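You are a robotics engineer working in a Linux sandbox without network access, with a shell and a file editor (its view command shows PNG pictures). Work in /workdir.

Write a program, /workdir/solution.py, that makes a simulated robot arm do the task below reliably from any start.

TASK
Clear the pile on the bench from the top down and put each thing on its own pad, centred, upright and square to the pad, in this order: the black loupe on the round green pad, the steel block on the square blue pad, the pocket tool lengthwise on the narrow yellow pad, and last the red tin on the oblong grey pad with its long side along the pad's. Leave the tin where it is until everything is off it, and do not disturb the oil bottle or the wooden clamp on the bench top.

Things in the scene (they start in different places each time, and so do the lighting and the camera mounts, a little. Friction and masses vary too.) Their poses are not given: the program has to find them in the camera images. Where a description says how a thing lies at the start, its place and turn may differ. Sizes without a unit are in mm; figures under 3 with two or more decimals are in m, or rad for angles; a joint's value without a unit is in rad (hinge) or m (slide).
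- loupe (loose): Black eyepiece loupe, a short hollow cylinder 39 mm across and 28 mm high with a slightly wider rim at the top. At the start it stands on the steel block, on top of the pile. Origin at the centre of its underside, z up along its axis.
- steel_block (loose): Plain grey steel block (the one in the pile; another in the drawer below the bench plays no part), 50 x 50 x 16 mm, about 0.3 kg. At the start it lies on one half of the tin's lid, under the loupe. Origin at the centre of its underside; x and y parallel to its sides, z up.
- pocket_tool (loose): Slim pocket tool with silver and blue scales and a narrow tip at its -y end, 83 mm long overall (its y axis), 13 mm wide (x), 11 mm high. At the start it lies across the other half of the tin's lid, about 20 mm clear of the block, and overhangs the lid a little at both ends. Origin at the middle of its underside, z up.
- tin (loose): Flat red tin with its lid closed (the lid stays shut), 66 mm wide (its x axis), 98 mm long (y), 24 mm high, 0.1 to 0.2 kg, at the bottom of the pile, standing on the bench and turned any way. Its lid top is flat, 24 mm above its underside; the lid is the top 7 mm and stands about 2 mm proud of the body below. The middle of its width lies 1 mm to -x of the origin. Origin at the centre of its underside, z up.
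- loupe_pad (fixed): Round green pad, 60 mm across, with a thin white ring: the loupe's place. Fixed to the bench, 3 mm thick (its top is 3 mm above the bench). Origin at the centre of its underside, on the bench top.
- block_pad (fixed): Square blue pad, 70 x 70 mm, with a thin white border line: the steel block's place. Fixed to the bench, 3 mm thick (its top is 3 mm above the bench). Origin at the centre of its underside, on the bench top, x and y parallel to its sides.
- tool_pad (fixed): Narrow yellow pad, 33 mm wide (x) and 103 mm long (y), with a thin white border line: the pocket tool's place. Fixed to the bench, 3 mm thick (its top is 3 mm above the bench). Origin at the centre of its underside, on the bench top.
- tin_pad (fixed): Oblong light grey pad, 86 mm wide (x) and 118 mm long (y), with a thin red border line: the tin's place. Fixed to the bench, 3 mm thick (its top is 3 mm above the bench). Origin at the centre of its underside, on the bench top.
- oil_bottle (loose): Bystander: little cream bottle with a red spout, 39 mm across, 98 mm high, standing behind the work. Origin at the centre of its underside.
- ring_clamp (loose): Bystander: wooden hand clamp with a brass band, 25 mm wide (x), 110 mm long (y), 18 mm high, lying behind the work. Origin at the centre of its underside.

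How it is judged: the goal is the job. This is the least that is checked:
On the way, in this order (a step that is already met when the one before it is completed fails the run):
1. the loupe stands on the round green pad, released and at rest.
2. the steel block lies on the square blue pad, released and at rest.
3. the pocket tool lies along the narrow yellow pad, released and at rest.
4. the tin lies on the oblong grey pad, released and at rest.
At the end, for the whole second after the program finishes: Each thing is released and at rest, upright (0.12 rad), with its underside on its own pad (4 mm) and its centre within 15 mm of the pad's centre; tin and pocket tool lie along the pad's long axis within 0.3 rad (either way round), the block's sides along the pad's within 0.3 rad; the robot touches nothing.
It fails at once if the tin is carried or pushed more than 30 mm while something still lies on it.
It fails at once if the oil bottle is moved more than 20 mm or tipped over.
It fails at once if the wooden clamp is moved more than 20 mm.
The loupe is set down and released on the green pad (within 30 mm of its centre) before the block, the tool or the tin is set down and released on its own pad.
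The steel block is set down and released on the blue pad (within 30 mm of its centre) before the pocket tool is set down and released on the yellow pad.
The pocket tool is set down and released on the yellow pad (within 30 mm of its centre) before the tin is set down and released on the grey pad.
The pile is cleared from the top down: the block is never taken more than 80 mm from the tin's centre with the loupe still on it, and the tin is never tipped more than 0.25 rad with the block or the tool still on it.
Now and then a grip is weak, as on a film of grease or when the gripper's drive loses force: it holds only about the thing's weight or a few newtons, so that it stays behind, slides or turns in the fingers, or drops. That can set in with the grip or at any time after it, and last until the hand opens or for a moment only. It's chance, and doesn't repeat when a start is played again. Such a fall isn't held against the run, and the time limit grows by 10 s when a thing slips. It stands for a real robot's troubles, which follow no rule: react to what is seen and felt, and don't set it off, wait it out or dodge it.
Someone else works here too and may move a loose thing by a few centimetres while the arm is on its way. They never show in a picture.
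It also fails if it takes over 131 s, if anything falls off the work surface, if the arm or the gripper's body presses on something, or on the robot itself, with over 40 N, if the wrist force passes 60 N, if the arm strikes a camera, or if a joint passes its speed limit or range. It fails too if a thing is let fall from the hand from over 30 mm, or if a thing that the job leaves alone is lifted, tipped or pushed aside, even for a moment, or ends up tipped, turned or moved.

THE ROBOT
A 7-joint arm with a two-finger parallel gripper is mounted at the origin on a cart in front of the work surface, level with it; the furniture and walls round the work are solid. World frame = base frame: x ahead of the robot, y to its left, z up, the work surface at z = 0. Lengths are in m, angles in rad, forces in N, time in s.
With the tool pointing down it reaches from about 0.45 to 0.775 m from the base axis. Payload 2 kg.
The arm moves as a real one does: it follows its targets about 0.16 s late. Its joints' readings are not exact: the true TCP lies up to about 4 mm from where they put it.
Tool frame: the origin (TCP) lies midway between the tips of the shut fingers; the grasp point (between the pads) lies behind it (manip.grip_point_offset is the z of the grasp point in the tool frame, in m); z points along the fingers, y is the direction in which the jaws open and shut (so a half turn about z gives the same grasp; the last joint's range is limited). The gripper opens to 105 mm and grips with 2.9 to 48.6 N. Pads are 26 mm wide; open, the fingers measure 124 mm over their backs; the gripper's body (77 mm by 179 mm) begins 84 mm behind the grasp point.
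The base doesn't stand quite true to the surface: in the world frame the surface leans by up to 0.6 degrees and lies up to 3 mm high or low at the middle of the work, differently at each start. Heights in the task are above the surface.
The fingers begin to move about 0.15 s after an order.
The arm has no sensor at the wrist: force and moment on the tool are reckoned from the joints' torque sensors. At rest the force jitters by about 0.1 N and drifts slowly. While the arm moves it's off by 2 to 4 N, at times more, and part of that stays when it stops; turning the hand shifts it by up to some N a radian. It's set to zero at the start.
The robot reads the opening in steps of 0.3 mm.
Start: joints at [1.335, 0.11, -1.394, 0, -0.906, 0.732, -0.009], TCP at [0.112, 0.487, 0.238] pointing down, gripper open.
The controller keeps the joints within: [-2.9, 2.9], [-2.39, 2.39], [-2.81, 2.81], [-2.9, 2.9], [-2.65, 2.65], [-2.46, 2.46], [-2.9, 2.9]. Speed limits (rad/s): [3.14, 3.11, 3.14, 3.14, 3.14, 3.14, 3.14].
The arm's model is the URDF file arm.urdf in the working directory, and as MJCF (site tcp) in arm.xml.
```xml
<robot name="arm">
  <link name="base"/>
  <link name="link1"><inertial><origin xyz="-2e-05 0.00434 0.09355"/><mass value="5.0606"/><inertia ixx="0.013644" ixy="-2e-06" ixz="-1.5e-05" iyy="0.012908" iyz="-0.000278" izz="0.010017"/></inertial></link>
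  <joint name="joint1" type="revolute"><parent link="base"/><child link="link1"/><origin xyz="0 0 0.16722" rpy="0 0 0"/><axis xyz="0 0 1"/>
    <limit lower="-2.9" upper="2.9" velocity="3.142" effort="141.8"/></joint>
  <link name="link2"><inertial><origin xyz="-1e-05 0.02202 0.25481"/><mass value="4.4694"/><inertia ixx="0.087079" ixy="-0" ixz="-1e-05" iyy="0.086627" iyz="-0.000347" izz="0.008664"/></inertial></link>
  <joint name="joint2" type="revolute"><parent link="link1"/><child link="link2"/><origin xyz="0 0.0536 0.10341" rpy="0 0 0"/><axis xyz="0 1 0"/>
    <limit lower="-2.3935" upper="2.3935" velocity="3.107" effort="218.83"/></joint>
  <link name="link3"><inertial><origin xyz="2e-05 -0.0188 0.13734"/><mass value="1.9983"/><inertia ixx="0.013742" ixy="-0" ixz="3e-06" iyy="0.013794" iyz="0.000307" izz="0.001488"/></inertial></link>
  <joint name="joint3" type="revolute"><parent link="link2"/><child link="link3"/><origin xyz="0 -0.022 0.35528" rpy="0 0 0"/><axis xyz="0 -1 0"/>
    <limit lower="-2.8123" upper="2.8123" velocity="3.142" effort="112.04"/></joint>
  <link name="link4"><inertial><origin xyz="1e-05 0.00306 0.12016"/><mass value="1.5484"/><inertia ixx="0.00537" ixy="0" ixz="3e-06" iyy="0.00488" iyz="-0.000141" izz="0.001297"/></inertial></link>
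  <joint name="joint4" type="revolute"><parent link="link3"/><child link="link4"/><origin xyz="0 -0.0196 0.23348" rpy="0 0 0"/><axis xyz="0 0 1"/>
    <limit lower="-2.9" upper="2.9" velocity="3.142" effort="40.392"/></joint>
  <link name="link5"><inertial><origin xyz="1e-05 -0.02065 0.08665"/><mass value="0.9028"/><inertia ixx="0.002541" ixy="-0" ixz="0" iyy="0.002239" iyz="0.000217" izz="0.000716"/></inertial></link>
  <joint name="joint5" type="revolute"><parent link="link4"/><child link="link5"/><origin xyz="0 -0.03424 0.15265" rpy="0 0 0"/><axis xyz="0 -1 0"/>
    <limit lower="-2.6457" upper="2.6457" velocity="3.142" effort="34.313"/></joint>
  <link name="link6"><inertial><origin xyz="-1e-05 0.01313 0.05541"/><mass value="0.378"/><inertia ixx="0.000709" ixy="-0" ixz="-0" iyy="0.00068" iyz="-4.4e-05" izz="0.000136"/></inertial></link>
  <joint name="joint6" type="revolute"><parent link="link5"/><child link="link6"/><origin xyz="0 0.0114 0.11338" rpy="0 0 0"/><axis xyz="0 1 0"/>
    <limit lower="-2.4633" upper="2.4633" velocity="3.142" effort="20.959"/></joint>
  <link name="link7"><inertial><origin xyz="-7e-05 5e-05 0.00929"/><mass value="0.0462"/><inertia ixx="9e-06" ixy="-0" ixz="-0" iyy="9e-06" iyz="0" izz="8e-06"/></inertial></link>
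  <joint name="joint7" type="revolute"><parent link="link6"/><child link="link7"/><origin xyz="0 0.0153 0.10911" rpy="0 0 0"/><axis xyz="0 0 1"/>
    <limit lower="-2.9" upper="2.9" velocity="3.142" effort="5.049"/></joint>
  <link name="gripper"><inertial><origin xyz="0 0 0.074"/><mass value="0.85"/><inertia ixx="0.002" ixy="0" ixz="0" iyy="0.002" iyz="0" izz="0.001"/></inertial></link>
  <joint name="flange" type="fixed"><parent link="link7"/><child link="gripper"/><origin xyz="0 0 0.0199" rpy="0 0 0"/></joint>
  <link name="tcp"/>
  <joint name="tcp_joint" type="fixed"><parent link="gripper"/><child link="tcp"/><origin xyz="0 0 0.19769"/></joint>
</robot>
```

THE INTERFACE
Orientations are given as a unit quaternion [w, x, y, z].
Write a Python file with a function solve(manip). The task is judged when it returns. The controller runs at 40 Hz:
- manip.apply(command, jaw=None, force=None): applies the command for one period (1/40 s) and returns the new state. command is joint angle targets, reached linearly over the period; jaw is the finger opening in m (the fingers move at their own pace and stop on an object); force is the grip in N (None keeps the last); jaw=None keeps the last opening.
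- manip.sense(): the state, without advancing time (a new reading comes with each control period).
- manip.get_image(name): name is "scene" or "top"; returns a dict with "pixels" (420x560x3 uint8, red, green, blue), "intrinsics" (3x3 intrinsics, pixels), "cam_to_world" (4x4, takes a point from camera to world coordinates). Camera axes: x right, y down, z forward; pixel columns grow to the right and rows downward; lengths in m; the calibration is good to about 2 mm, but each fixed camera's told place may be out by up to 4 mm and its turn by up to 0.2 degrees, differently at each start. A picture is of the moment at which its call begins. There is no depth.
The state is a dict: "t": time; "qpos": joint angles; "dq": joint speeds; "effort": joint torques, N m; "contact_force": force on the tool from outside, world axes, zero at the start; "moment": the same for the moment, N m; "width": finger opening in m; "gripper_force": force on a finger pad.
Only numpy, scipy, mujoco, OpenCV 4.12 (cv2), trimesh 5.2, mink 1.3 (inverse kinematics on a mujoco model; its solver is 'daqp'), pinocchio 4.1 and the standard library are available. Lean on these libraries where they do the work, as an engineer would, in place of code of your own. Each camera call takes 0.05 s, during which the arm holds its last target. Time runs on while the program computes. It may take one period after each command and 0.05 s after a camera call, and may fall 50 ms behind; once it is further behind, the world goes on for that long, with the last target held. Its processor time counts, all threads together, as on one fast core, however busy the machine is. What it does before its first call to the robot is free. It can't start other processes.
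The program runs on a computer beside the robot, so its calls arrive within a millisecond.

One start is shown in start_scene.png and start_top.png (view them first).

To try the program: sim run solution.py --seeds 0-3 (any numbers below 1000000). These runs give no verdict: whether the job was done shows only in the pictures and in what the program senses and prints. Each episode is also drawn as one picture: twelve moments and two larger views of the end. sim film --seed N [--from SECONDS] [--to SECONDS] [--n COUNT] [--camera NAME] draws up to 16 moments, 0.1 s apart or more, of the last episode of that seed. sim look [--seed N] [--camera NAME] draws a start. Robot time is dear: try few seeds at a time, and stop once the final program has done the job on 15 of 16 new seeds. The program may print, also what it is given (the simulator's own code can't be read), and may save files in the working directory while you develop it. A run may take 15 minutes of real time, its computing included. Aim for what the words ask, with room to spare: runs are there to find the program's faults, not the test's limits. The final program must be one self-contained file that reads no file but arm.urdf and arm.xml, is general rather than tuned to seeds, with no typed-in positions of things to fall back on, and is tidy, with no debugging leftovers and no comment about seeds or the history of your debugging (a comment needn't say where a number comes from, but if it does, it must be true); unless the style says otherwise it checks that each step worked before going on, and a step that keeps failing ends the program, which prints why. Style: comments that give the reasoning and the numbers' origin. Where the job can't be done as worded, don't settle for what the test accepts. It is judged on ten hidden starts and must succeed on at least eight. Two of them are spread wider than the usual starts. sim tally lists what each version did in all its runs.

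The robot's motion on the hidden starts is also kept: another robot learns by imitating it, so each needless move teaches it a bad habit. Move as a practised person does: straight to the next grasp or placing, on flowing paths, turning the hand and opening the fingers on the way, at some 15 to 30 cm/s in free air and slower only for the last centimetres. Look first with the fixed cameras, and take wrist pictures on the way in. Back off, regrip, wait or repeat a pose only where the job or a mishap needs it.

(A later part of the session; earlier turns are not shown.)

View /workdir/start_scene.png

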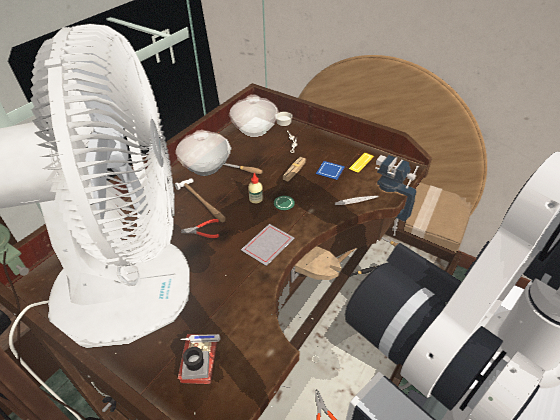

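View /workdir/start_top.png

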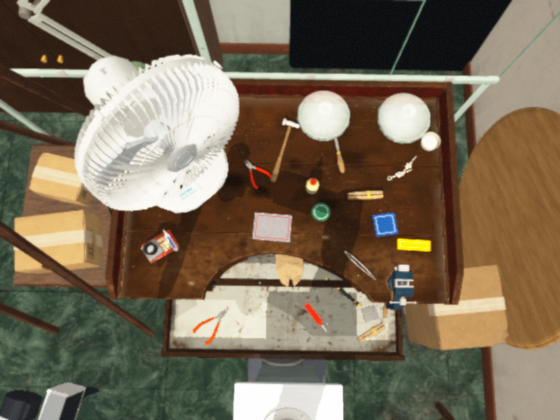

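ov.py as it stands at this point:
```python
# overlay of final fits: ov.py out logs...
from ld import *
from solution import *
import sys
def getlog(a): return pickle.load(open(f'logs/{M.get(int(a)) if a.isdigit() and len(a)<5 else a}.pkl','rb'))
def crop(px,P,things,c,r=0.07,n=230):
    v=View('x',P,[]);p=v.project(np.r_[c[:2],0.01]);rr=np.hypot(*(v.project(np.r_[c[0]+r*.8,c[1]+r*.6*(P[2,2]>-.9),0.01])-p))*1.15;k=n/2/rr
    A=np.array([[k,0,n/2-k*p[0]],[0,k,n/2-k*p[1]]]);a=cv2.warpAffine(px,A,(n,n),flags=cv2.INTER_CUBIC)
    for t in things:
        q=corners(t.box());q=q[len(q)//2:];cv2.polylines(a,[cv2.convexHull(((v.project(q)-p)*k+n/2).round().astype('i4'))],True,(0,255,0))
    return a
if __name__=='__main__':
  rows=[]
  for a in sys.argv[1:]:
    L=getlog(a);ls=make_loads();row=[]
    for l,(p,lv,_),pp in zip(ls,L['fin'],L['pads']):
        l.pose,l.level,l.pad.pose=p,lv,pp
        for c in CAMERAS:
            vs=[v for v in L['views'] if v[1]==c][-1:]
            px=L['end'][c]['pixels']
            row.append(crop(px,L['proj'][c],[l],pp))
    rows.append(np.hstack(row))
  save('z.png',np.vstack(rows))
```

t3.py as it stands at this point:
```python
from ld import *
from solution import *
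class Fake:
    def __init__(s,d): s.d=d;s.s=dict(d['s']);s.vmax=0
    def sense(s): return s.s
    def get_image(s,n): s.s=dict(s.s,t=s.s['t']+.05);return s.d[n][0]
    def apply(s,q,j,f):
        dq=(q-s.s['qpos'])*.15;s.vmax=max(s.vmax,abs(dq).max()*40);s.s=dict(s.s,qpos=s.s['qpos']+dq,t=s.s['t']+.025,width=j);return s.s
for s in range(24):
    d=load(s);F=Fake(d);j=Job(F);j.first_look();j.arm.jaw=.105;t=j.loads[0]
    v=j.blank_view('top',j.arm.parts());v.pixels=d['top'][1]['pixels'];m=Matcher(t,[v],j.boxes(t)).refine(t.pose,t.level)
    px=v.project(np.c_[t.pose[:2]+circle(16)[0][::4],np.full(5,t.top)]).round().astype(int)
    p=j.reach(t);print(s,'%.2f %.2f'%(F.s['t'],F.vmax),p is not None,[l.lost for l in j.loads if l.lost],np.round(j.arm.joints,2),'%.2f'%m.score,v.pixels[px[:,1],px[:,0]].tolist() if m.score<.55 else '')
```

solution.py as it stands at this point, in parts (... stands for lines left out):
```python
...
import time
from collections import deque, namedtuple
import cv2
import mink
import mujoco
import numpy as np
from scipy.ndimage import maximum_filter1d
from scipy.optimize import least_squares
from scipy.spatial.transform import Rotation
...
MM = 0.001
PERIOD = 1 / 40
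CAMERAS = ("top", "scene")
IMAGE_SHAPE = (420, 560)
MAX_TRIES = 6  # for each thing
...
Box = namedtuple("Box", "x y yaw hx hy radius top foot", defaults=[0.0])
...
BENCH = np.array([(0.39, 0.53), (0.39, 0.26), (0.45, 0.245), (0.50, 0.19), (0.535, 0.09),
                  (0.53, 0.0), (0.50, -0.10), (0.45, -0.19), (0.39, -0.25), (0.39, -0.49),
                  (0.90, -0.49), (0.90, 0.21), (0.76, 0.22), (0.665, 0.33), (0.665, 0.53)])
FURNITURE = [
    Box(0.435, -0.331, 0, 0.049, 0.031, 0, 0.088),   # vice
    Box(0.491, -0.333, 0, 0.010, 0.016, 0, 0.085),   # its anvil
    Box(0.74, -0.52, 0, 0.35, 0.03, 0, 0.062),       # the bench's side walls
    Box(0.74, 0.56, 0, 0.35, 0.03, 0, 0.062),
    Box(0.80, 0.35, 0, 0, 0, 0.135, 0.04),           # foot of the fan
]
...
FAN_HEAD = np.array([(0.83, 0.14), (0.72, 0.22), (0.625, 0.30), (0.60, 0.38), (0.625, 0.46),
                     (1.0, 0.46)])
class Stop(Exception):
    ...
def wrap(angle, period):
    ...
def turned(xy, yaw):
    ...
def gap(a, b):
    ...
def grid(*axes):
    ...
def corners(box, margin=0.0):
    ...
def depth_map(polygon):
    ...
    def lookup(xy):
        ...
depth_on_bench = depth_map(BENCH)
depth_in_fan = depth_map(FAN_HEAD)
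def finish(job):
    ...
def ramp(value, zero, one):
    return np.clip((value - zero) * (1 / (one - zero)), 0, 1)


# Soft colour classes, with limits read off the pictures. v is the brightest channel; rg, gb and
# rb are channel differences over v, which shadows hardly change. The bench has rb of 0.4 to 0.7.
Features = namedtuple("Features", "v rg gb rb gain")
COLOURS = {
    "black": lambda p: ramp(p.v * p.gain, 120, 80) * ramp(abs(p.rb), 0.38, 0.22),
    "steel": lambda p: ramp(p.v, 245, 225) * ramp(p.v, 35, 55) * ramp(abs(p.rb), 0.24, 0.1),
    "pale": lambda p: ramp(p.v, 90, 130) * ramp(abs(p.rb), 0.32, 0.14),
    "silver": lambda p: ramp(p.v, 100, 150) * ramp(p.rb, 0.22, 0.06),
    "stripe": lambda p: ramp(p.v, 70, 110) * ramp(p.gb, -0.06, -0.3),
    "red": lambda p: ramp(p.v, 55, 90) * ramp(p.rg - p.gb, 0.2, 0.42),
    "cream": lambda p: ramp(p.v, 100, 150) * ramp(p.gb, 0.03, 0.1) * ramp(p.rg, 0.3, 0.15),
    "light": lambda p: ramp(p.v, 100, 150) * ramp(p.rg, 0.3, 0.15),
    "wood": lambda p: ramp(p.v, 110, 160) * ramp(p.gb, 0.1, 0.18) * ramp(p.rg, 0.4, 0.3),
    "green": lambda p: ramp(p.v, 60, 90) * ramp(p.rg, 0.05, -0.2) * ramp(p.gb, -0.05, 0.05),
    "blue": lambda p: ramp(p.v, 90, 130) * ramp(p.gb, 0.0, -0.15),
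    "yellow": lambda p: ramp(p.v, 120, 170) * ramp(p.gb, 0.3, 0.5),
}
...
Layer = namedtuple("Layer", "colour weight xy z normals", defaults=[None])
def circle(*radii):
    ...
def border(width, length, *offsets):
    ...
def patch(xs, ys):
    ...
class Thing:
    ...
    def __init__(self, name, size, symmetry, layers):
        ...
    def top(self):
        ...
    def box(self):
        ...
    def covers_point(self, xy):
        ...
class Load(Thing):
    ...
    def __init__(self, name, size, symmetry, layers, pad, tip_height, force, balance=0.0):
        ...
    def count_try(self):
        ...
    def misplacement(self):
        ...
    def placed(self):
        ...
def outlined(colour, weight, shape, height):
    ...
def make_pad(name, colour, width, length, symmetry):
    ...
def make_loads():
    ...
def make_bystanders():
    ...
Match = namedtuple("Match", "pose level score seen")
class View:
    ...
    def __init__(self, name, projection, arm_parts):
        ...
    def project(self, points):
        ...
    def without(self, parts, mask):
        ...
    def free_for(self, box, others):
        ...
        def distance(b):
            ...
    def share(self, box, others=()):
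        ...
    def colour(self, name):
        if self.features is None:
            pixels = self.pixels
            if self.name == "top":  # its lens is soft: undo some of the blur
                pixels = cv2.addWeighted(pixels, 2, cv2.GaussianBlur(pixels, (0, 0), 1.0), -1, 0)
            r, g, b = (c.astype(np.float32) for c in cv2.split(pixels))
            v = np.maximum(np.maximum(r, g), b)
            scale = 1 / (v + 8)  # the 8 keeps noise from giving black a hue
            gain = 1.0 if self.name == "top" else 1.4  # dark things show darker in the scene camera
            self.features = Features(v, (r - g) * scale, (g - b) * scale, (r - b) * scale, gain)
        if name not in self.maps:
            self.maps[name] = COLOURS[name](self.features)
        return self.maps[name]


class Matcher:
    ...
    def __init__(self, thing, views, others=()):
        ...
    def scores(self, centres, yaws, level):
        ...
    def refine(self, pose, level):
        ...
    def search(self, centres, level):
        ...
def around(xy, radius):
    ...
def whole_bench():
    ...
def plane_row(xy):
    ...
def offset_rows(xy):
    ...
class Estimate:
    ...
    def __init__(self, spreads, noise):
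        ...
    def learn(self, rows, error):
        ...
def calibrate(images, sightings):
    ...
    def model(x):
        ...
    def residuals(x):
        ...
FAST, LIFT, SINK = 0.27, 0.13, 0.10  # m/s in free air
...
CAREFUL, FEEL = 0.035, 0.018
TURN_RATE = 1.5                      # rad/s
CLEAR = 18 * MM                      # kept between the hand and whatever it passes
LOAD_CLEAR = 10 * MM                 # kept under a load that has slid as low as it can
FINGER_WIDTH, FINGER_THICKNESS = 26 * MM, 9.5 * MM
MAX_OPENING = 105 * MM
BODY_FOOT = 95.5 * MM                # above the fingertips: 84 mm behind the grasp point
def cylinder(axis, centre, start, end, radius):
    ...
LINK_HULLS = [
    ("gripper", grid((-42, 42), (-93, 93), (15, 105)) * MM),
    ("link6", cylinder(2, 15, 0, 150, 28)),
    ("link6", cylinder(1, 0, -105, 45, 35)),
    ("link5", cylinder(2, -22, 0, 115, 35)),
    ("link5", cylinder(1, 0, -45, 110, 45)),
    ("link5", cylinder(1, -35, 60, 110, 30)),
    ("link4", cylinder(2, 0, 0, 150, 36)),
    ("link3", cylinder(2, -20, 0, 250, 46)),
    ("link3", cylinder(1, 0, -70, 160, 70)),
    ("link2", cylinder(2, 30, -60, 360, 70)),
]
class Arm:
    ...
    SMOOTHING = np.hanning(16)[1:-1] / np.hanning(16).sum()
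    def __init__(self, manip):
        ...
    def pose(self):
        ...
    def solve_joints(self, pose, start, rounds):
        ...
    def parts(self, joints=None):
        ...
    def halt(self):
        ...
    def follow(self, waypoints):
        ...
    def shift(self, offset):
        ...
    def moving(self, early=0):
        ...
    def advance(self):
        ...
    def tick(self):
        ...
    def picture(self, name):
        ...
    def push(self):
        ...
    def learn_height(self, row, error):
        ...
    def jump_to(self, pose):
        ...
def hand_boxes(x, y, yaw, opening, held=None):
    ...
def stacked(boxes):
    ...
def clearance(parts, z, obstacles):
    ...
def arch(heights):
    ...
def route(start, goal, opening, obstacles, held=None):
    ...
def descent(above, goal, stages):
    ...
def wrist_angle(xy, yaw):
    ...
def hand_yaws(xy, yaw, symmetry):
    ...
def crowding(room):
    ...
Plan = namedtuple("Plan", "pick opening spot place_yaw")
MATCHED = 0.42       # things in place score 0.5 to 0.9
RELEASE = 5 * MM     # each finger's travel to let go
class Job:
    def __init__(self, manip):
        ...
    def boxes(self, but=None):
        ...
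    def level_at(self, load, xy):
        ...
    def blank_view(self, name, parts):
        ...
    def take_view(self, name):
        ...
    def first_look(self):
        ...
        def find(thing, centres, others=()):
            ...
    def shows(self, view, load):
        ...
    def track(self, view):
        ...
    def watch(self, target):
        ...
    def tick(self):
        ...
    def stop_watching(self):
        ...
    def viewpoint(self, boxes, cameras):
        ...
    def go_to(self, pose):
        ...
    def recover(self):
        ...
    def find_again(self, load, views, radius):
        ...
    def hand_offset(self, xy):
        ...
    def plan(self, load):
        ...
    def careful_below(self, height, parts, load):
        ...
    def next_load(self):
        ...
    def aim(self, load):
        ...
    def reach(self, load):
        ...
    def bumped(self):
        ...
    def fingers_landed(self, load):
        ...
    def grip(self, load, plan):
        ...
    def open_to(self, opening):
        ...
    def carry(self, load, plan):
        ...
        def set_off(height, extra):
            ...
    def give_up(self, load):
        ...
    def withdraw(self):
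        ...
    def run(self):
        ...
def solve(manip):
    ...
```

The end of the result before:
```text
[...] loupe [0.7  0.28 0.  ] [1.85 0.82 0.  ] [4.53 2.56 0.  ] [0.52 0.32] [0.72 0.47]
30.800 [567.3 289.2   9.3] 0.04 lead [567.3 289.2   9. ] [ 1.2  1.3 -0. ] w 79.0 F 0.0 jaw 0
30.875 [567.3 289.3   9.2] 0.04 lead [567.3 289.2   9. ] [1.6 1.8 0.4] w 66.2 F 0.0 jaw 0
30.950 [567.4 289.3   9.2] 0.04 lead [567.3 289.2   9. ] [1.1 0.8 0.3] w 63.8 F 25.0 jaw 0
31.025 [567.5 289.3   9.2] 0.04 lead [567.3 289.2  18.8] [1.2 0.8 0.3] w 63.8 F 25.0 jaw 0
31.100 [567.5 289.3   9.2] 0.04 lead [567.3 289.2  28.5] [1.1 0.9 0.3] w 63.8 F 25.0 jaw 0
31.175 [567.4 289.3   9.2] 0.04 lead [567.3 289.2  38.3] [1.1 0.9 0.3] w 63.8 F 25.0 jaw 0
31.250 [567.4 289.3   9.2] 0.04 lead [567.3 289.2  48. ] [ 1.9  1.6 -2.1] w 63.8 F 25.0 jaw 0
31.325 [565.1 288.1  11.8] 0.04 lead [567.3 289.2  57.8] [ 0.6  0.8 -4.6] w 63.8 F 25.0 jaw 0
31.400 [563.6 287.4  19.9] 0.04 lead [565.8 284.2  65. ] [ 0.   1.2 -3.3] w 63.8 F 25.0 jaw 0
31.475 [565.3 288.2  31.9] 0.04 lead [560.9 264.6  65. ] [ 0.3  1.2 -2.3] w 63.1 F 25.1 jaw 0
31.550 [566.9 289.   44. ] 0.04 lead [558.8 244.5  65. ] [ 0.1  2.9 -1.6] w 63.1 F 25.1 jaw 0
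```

```bash
cd /workdir; cat > sw.py <<'E'
from ov import *
import glob,solution as S
C=[]
for f in sorted(glob.glob('logs/*.pkl')):
    L=pickle.load(open(f,'rb'))
    if len(L['tick'])<100: continue
    for k,(t,n,px,Pr,free,sn) in enumerate(L['views']):
        if n=='top' and k%3: continue
        C.append((n,px,Pr,free,sn))
class Fake:
    def __init__(s,d): s.d=d
    def sense(s): return s.d['s']
    def get_image(s,n): return s.d[n][0]
for s in range(24):
    d=load(s);j=Job(Fake(d));j.first_look()
    for n in CAMERAS: C.append((n,d[n][1]['pixels'],j.projections[n],np.ones((420,560),'u1'),[(t.pose,t.level,0) for t in j.loads]))
def ev(i,tag):
    R={'top':[],'scene':[]};ls=make_loads()
    for n,px,Pr,free,sn in C:
        for l,(p,lv,_) in zip(ls,sn): l.pose,l.level=p,lv
        v=View(n,Pr,[]);v.free=free;v.pixels=px;l=ls[i];o=[k.box() for k in ls if k is not l]+FURNITURE
        if sn[i][2] or v.share(l.box(),FURNITURE)<=.85 or v.share(l.box(),o)<=.35: continue
        m=Matcher(l,[v],o).refine(l.pose,l.level);R[n].append((m.score,np.hypot(*(m.pose-l.pose)[:2])*1e3))
    print(tag,*[f'{n} min/5/50 {np.percentile(np.array(r)[:,0],[0,5,50]).round(2)} err50/95 {np.percentile(np.array(r)[:,1],[50,95]).round(1)}' for n,r in R.items()])
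for g in(1,1.1,1.2,1.3):
  for hi,lo in((120,80),(110,90)):
    COLOURS['black']=lambda p: ramp(p.v*(g if p.gain>1 else 1),hi,lo)*ramp(abs(p.rb),.38,.22);ev(0,(g,hi,lo))
for a,b,c,d in((245,225,.24,.1),(255,240,.24,.1),(245,225,.3,.16),(255,240,.3,.16),(255,240,.36,.2)):
    COLOURS['steel']=lambda p: ramp(p.v,a,b)*ramp(p.v,35,55)*ramp(abs(p.rb),c,d);ev(1,(a,b,c,d))
E
python sw.py
```

```text
(1, 120, 80) top min/5/50 [0.52 0.67 0.73] err50/95 [0.2 1.3] scene min/5/50 [0.31 0.34 0.67] err50/95 [1.6 2.8]
(1, 110, 90) top min/5/50 [0.55 0.67 0.74] err50/95 [0.2 1.4] scene min/5/50 [0.28 0.3  0.69] err50/95 [1.5 2.8]
(1.1, 120, 80) top min/5/50 [0.52 0.67 0.73] err50/95 [0.2 1.3] scene min/5/50 [0.38 0.4  0.65] err50/95 [1.5 2.8]
(1.1, 110, 90) top min/5/50 [0.55 0.67 0.74] err50/95 [0.2 1.4] scene min/5/50 [0.34 0.36 0.68] err50/95 [1.6 2.9]
(1.2, 120, 80) top min/5/50 [0.52 0.67 0.73] err50/95 [0.2 1.3] scene min/5/50 [0.43 0.45 0.59] err50/95 [1.4 2.8]
(1.2, 110, 90) top min/5/50 [0.55 0.67 0.74] err50/95 [0.2 1.4] scene min/5/50 [0.45 0.48 0.64] err50/95 [1.6 2.9]
(1.3, 120, 80) top min/5/50 [0.52 0.67 0.73] err50/95 [0.2 1.3] scene min/5/50 [0.39 0.42 0.54] err50/95 [1.3 3. ]
(1.3, 110, 90) top min/5/50 [0.55 0.67 0.74] err50/95 [0.2 1.4] scene min/5/50 [0.4  0.42 0.57] err50/95 [1.3 3.1]
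(245, 225, 0.24, 0.1) top min/5/50 [0.41 0.43 0.59] err50/95 [0.5 1.4] scene min/5/50 [0.54 0.62 0.7 ] err50/95 [1.1 2.8]
(255, 240, 0.24, 0.1) top min/5/50 [0.47 0.57 0.67] err50/95 [0.5 1.9] scene min/5/50 [0.54 0.62 0.71] err50/95 [1.2 2.9]
(245, 225, 0.3, 0.16) top min/5/50 [0.46 0.5  0.64] err50/95 [0.4 1.4] scene min/5/50 [0.64 0.66 0.74] err50/95 [1.2 3.2]
(255, 240, 0.3, 0.16) top min/5/50 [0.6  0.6  0.72] err50/95 [0.7 1.8] scene min/5/50 [0.64 0.66 0.74] err50/95 [1.1 3.3]
(255, 240, 0.36, 0.2) top min/5/50 [0.64 0.64 0.75] err50/95 [0.8 1.9] scene min/5/50 [0.61 0.63 0.72] err50/95 [1.2 3.5]
```

```bash
cd /workdir; sed -i 's/ramp(p.v \* p.gain, 120, 80)/ramp(p.v * p.gain, 110, 90)/; s/else 1.4  # dark/else 1.2  # dark/; s/ramp(p.v, 245, 225) \* ramp(p.v, 35, 55) \* ramp(abs(p.rb), 0.24, 0.1)/ramp(p.v, 255, 240) * ramp(p.v, 35, 55) * ramp(abs(p.rb), 0.3, 0.16)/' solution.py; grep -n '"steel": \|"black": ' solution.py
cat > run.sh <<'E'
#!/bin/bash
cd /workdir; cat solution.py $2 hook.py > dev.py; sim run dev.py --seeds $1 > last.txt; cat last.txt >> all.txt
grep -v "touch rel\|drawn, pic\|printed:" last.txt | sed 's/ (forces smoothed.*limit)//; s/ of it while the program computed//; s/ from its pad.s centre, turned//' 
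E
chmod +x run.sh; python t3.py >o.txt && grep -c True o.txt && ./run.sh 3,5,6,7,8,9
```

```text
126:    "black": lambda p: ramp(p.v * p.gain, 110, 90) * ramp(abs(p.rb), 0.38, 0.22),
127:    "steel": lambda p: ramp(p.v, 255, 240) * ramp(p.v, 35, 55) * ramp(abs(p.rb), 0.3, 0.16),
24
seed 3: ran (33.42 s, 0.24 s)
  peaks: {'wrist_N': 13.99, 'joint_speed': 0.41}
    pile [ 597. -337.  249.] plane [-0.  1. -2.]
    5.7 grip loupe True w=37.6 F=15.0 pick [ 587. -310.   49. 1047.] open 71
    9.4   put [ 593.  223.   14. 1833.] nudge [0. 0.] b [0. 0. 0. 0.]
    13.1 grip steel block True w=49.8 F=30.0 pick [ 589. -314.   32.  301.] open 82
    17.4   put [ 463.  403.   11. 1330.] nudge [0. 0.] b [ 1. -1.  4. -3.]
         touch abs err -1.9
    22.8 grip pocket tool True w=12.4 F=20.0 pick [  599.  -372.    26. -1200.] open 45
    25.3   put [ 659. -230.    4.  324.] nudge [0. 0.] b [ 1. -2.  4.  2.]
    26.27-26.37 scene sees pocket tool change [ 4. -3.  1.] lost=False hand [-32. -67.  44.]
    27.6 grip tin True w=63.8 F=25.0 pick [ 597. -334.    9.  249.] open 98
    30.6   put [613. -21.  12.  57.] nudge [0. 0.] b [ 3. -2.  2.  2.]
    loupe: 2.9 mm 0.00 rad
    steel block: 3.9 mm 0.01 rad
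    pocket tool: 5.6 mm 0.00 rad
    tin: 2.4 mm 0.00 rad
    log 3d072b t=32.0 views 32
seed 5: ran (28.73 s, 0.28 s)
  peaks: {'wrist_N': 15.61, 'joint_speed': 0.61}
    pile [ 587.  223. 1430.] plane [ 0. -0.  2.]
    4.3 grip loupe True w=37.6 F=15.0 pick [ 612.  219.   49. 1833.] open 71
    7.3   put [ 693.  -46.   11. 1309.] nudge [0. 0.] b [0. 0. 0. 0.]
    10.0 grip steel block True w=49.8 F=29.8 pick [ 609.  219.   32. 1592.] open 82
    12.1   put [ 689.  168.   11. 1246.] nudge [0. 0.] b [-0.  0.  2.  0.]
         touch abs err -0.0
    15.1 grip pocket tool True w=12.8 F=20.0 pick [ 553.  231.   26. -145.] open 45
    18.3   put [ 655. -134.    3.  238.] nudge [0. 0.] b [-0.  0.  2.  0.]
    21.5 grip tin True w=63.8 F=25.0 pick [ 589.  222.    9. 1456.] open 98
    25.5   put [ 553. -368.   12. -154.] nudge [0. 0.] b [ 2. -0.  2. -1.]
    loupe: 0.7 mm 0.00 rad
    steel block: 1.0 mm 0.00 rad
    pocket tool: 3.6 mm 0.00 rad
    tin: 3.7 mm 0.00 rad
    log b36cde t=27.3 views 27
seed 6: ran (33.07 s, 0.24 s)
  peaks: {'wrist_N': 15.05, 'joint_speed': 0.54}
    pile [ 606. -288.  801.] plane [ 0. -1.  1.]
    5.7 grip loupe True w=37.6 F=15.0 pick [ 623. -304.   49. 1047.] open 71
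    10.2   put [ 527.  396.   13. 2094.] nudge [0. 0.] b [0. 0. 0. 0.]
    11.82-11.92 top sees loupe change [-1. -4.  0.] lost=False hand [   1. -248.   56.]
    14.5 grip steel block True w=49.8 F=30.0 pick [ 622. -305.   32.  865.] open 82
    17.5   put [ 675.   70.   11. 1911.] nudge [0. 0.] b [ 1. -2. -1. -1.]
         touch abs err 2.7
    20.9 grip pocket tool True w=12.8 F=20.5 pick [ 586. -256.   26. 2489.] open 45
    the grip on the pocket tool is weak
    21.2   put [ 586. -256.   26. 2489.] nudge [0. 0.] b [ 1. -4.  1.  1.]
    21.5 grip pocket tool True w=12.4 F=20.0 pick [ 586. -256.   26. 2489.] open 45
    24.5   put [ 570.  117.    4. 3174.] nudge [0. 0.] b [ 1. -4.  1.  1.]
    24.49-24.64 top sees tin change [ 7. -6. -8.] lost=False hand [-32. 406.   4.]
    the tin has moved by 9 mm
    25.39-25.54 scene sees pocket tool change [  6.  -2. -16.] lost=False hand [  8. -70.  38.]
    27.8 grip tin True w=63.8 F=25.0 pick [ 613. -291.    9.  820.] open 98
    30.2   put [ 682. -136.   12.  -38.] nudge [0. 0.] b [ 5. -3. -1.  4.]
    loupe: 4.1 mm 0.00 rad
    steel block: 2.7 mm 0.02 rad
    pocket tool: 6.4 mm 0.01 rad
    tin: 3.0 mm 0.01 rad
    log fdf684 t=31.7 views 34
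seed 7: ran (31.97 s, 0.19 s)
  peaks: {'wrist_N': 16.5, 'joint_speed': 0.46}
    pile [ 458.  402. 2387.] plane [-0. -0.  4.]
    3.4 grip loupe True w=37.6 F=14.9 pick [ 471.  415.   49. 2356.] open 71
    7.5   put [ 600. -121.   11. 1309.] nudge [0. 0.] b [0. 0. 0. 0.]
    9.69-9.77 scene sees tin change [  1.  -4. -23.] lost=False hand [  46. -125.   60.]
    11.2 grip steel block True w=49.8 F=30.0 pick [ 473.  420.   32. 2513.] open 82
    15.8   put [ 589. -328.   11. 1477.] nudge [0. 0.] b [ 0. -0. -0. -0.]
    15.79-15.87 top sees tin change [-0.  5. 17.] lost=False hand [ 129. -727.   10.]
         touch abs err 1.7
    20.6 grip pocket tool True w=12.4 F=20.0 pick [ 432.  380.   26. 3913.] open 45
    23.1   put [ 617.  215.    4. 3236.] nudge [0. 0.] b [ 0. -1.  1.  2.]
    25.8 grip tin True w=63.8 F=25.0 pick [ 458.  403.    9. 2410.] open 98
    29.1   put [653.  41.  12. 267.] nudge [0. 0.] b [ 2. -1.  3.  3.]
    loupe: 1.4 mm 0.00 rad
    steel block: 2.7 mm 0.01 rad
    pocket tool: 4.3 mm 0.00 rad
    tin: 2.2 mm 0.03 rad
    log 581757 t=30.6 views 30
seed 8: ran (29.27 s, 0.23 s)
  peaks: {'wrist_N': 15.83, 'joint_speed': 0.43}
    pile [ 587. -212. 1599.] plane [ 0. -0. -0.]
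    5.3 grip loupe True w=37.3 F=15.0 pick [ 610. -207.   49. 1309.] open 71
    8.6   put [ 605.  159.   12. 1833.] nudge [0. 0.] b [0. 0. 0. 0.]
    11.6 grip steel block True w=49.8 F=30.0 pick [ 610. -208.   32. 1564.] open 82
    15.0   put [ 512.  268.   11. 3047.] nudge [0. 0.] b [ 1. -2.  4. -2.]
    15.95-16.05 scene sees steel block change [  3.  -3. -17.] lost=False hand [   9. -101.   44.]
         touch abs err 0.1
    18.9 grip pocket tool True w=12.8 F=20.0 pick [ 554. -201.   26. 3103.] open 45
    21.2   put [ 641.  -58.    3. 3084.] nudge [0. 0.] b [ 4. -1.  4. -2.]
    23.9 grip tin True w=63.8 F=25.0 pick [ 587. -211.    9. 1614.] open 98
    26.4   put [ 611. -370.   12.  199.] nudge [0. 0.] b [ 5. -1.  3.  0.]
    27.12-27.23 scene sees tin change [-1. -5. 10.] lost=False hand [-3.  0. 48.]
    loupe: 3.0 mm 0.00 rad
    steel block: 4.4 mm 0.02 rad
    pocket tool: 2.7 mm 0.01 rad
    tin: 5.1 mm 0.01 rad
    log 45aeb3 t=27.9 views 23
seed 9: ran (28.99 s, 0.22 s)
  peaks: {'wrist_N': 15.85, 'joint_speed': 0.35}
    pile [ 639. -121. 3108.] plane [-1. -1. -1.]
    5.1 grip loupe True w=37.6 F=15.0 pick [ 631. -147.   49. 1309.] open 71
    7.7   put [ 636. -324.   12. 1047.] nudge [0. 0.] b [0. 0. 0. 0.]
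    9.9 grip steel block True w=49.8 F=30.0 pick [ 633. -147.   32. 1645.] open 68
    13.0   put [ 534.  244.   11. 1870.] nudge [0. 0.] b [ 0.  1. -1. -0.]
         touch abs err 0.5
    16.5 grip pocket tool True w=12.8 F=20.0 pick [ 645.  -89.   26. 1586.] open 45
    19.1   put [ 553. -300.    4.  195.] nudge [0. 0.] b [ 1.  1.  2. -0.]
    22.2 grip tin True w=63.8 F=25.0 pick [ 637. -124.    9.  -48.] open 98
    26.0   put [551. 398.  12. 194.] nudge [0. 0.] b [3. 1. 1. 2.]
    loupe: 0.8 mm 0.00 rad
    steel block: 1.9 mm 0.03 rad
    pocket tool: 3.2 mm 0.02 rad
    tin: 3.0 mm 0.00 rad
    log 18f60d t=27.6 views 28
6 run
```

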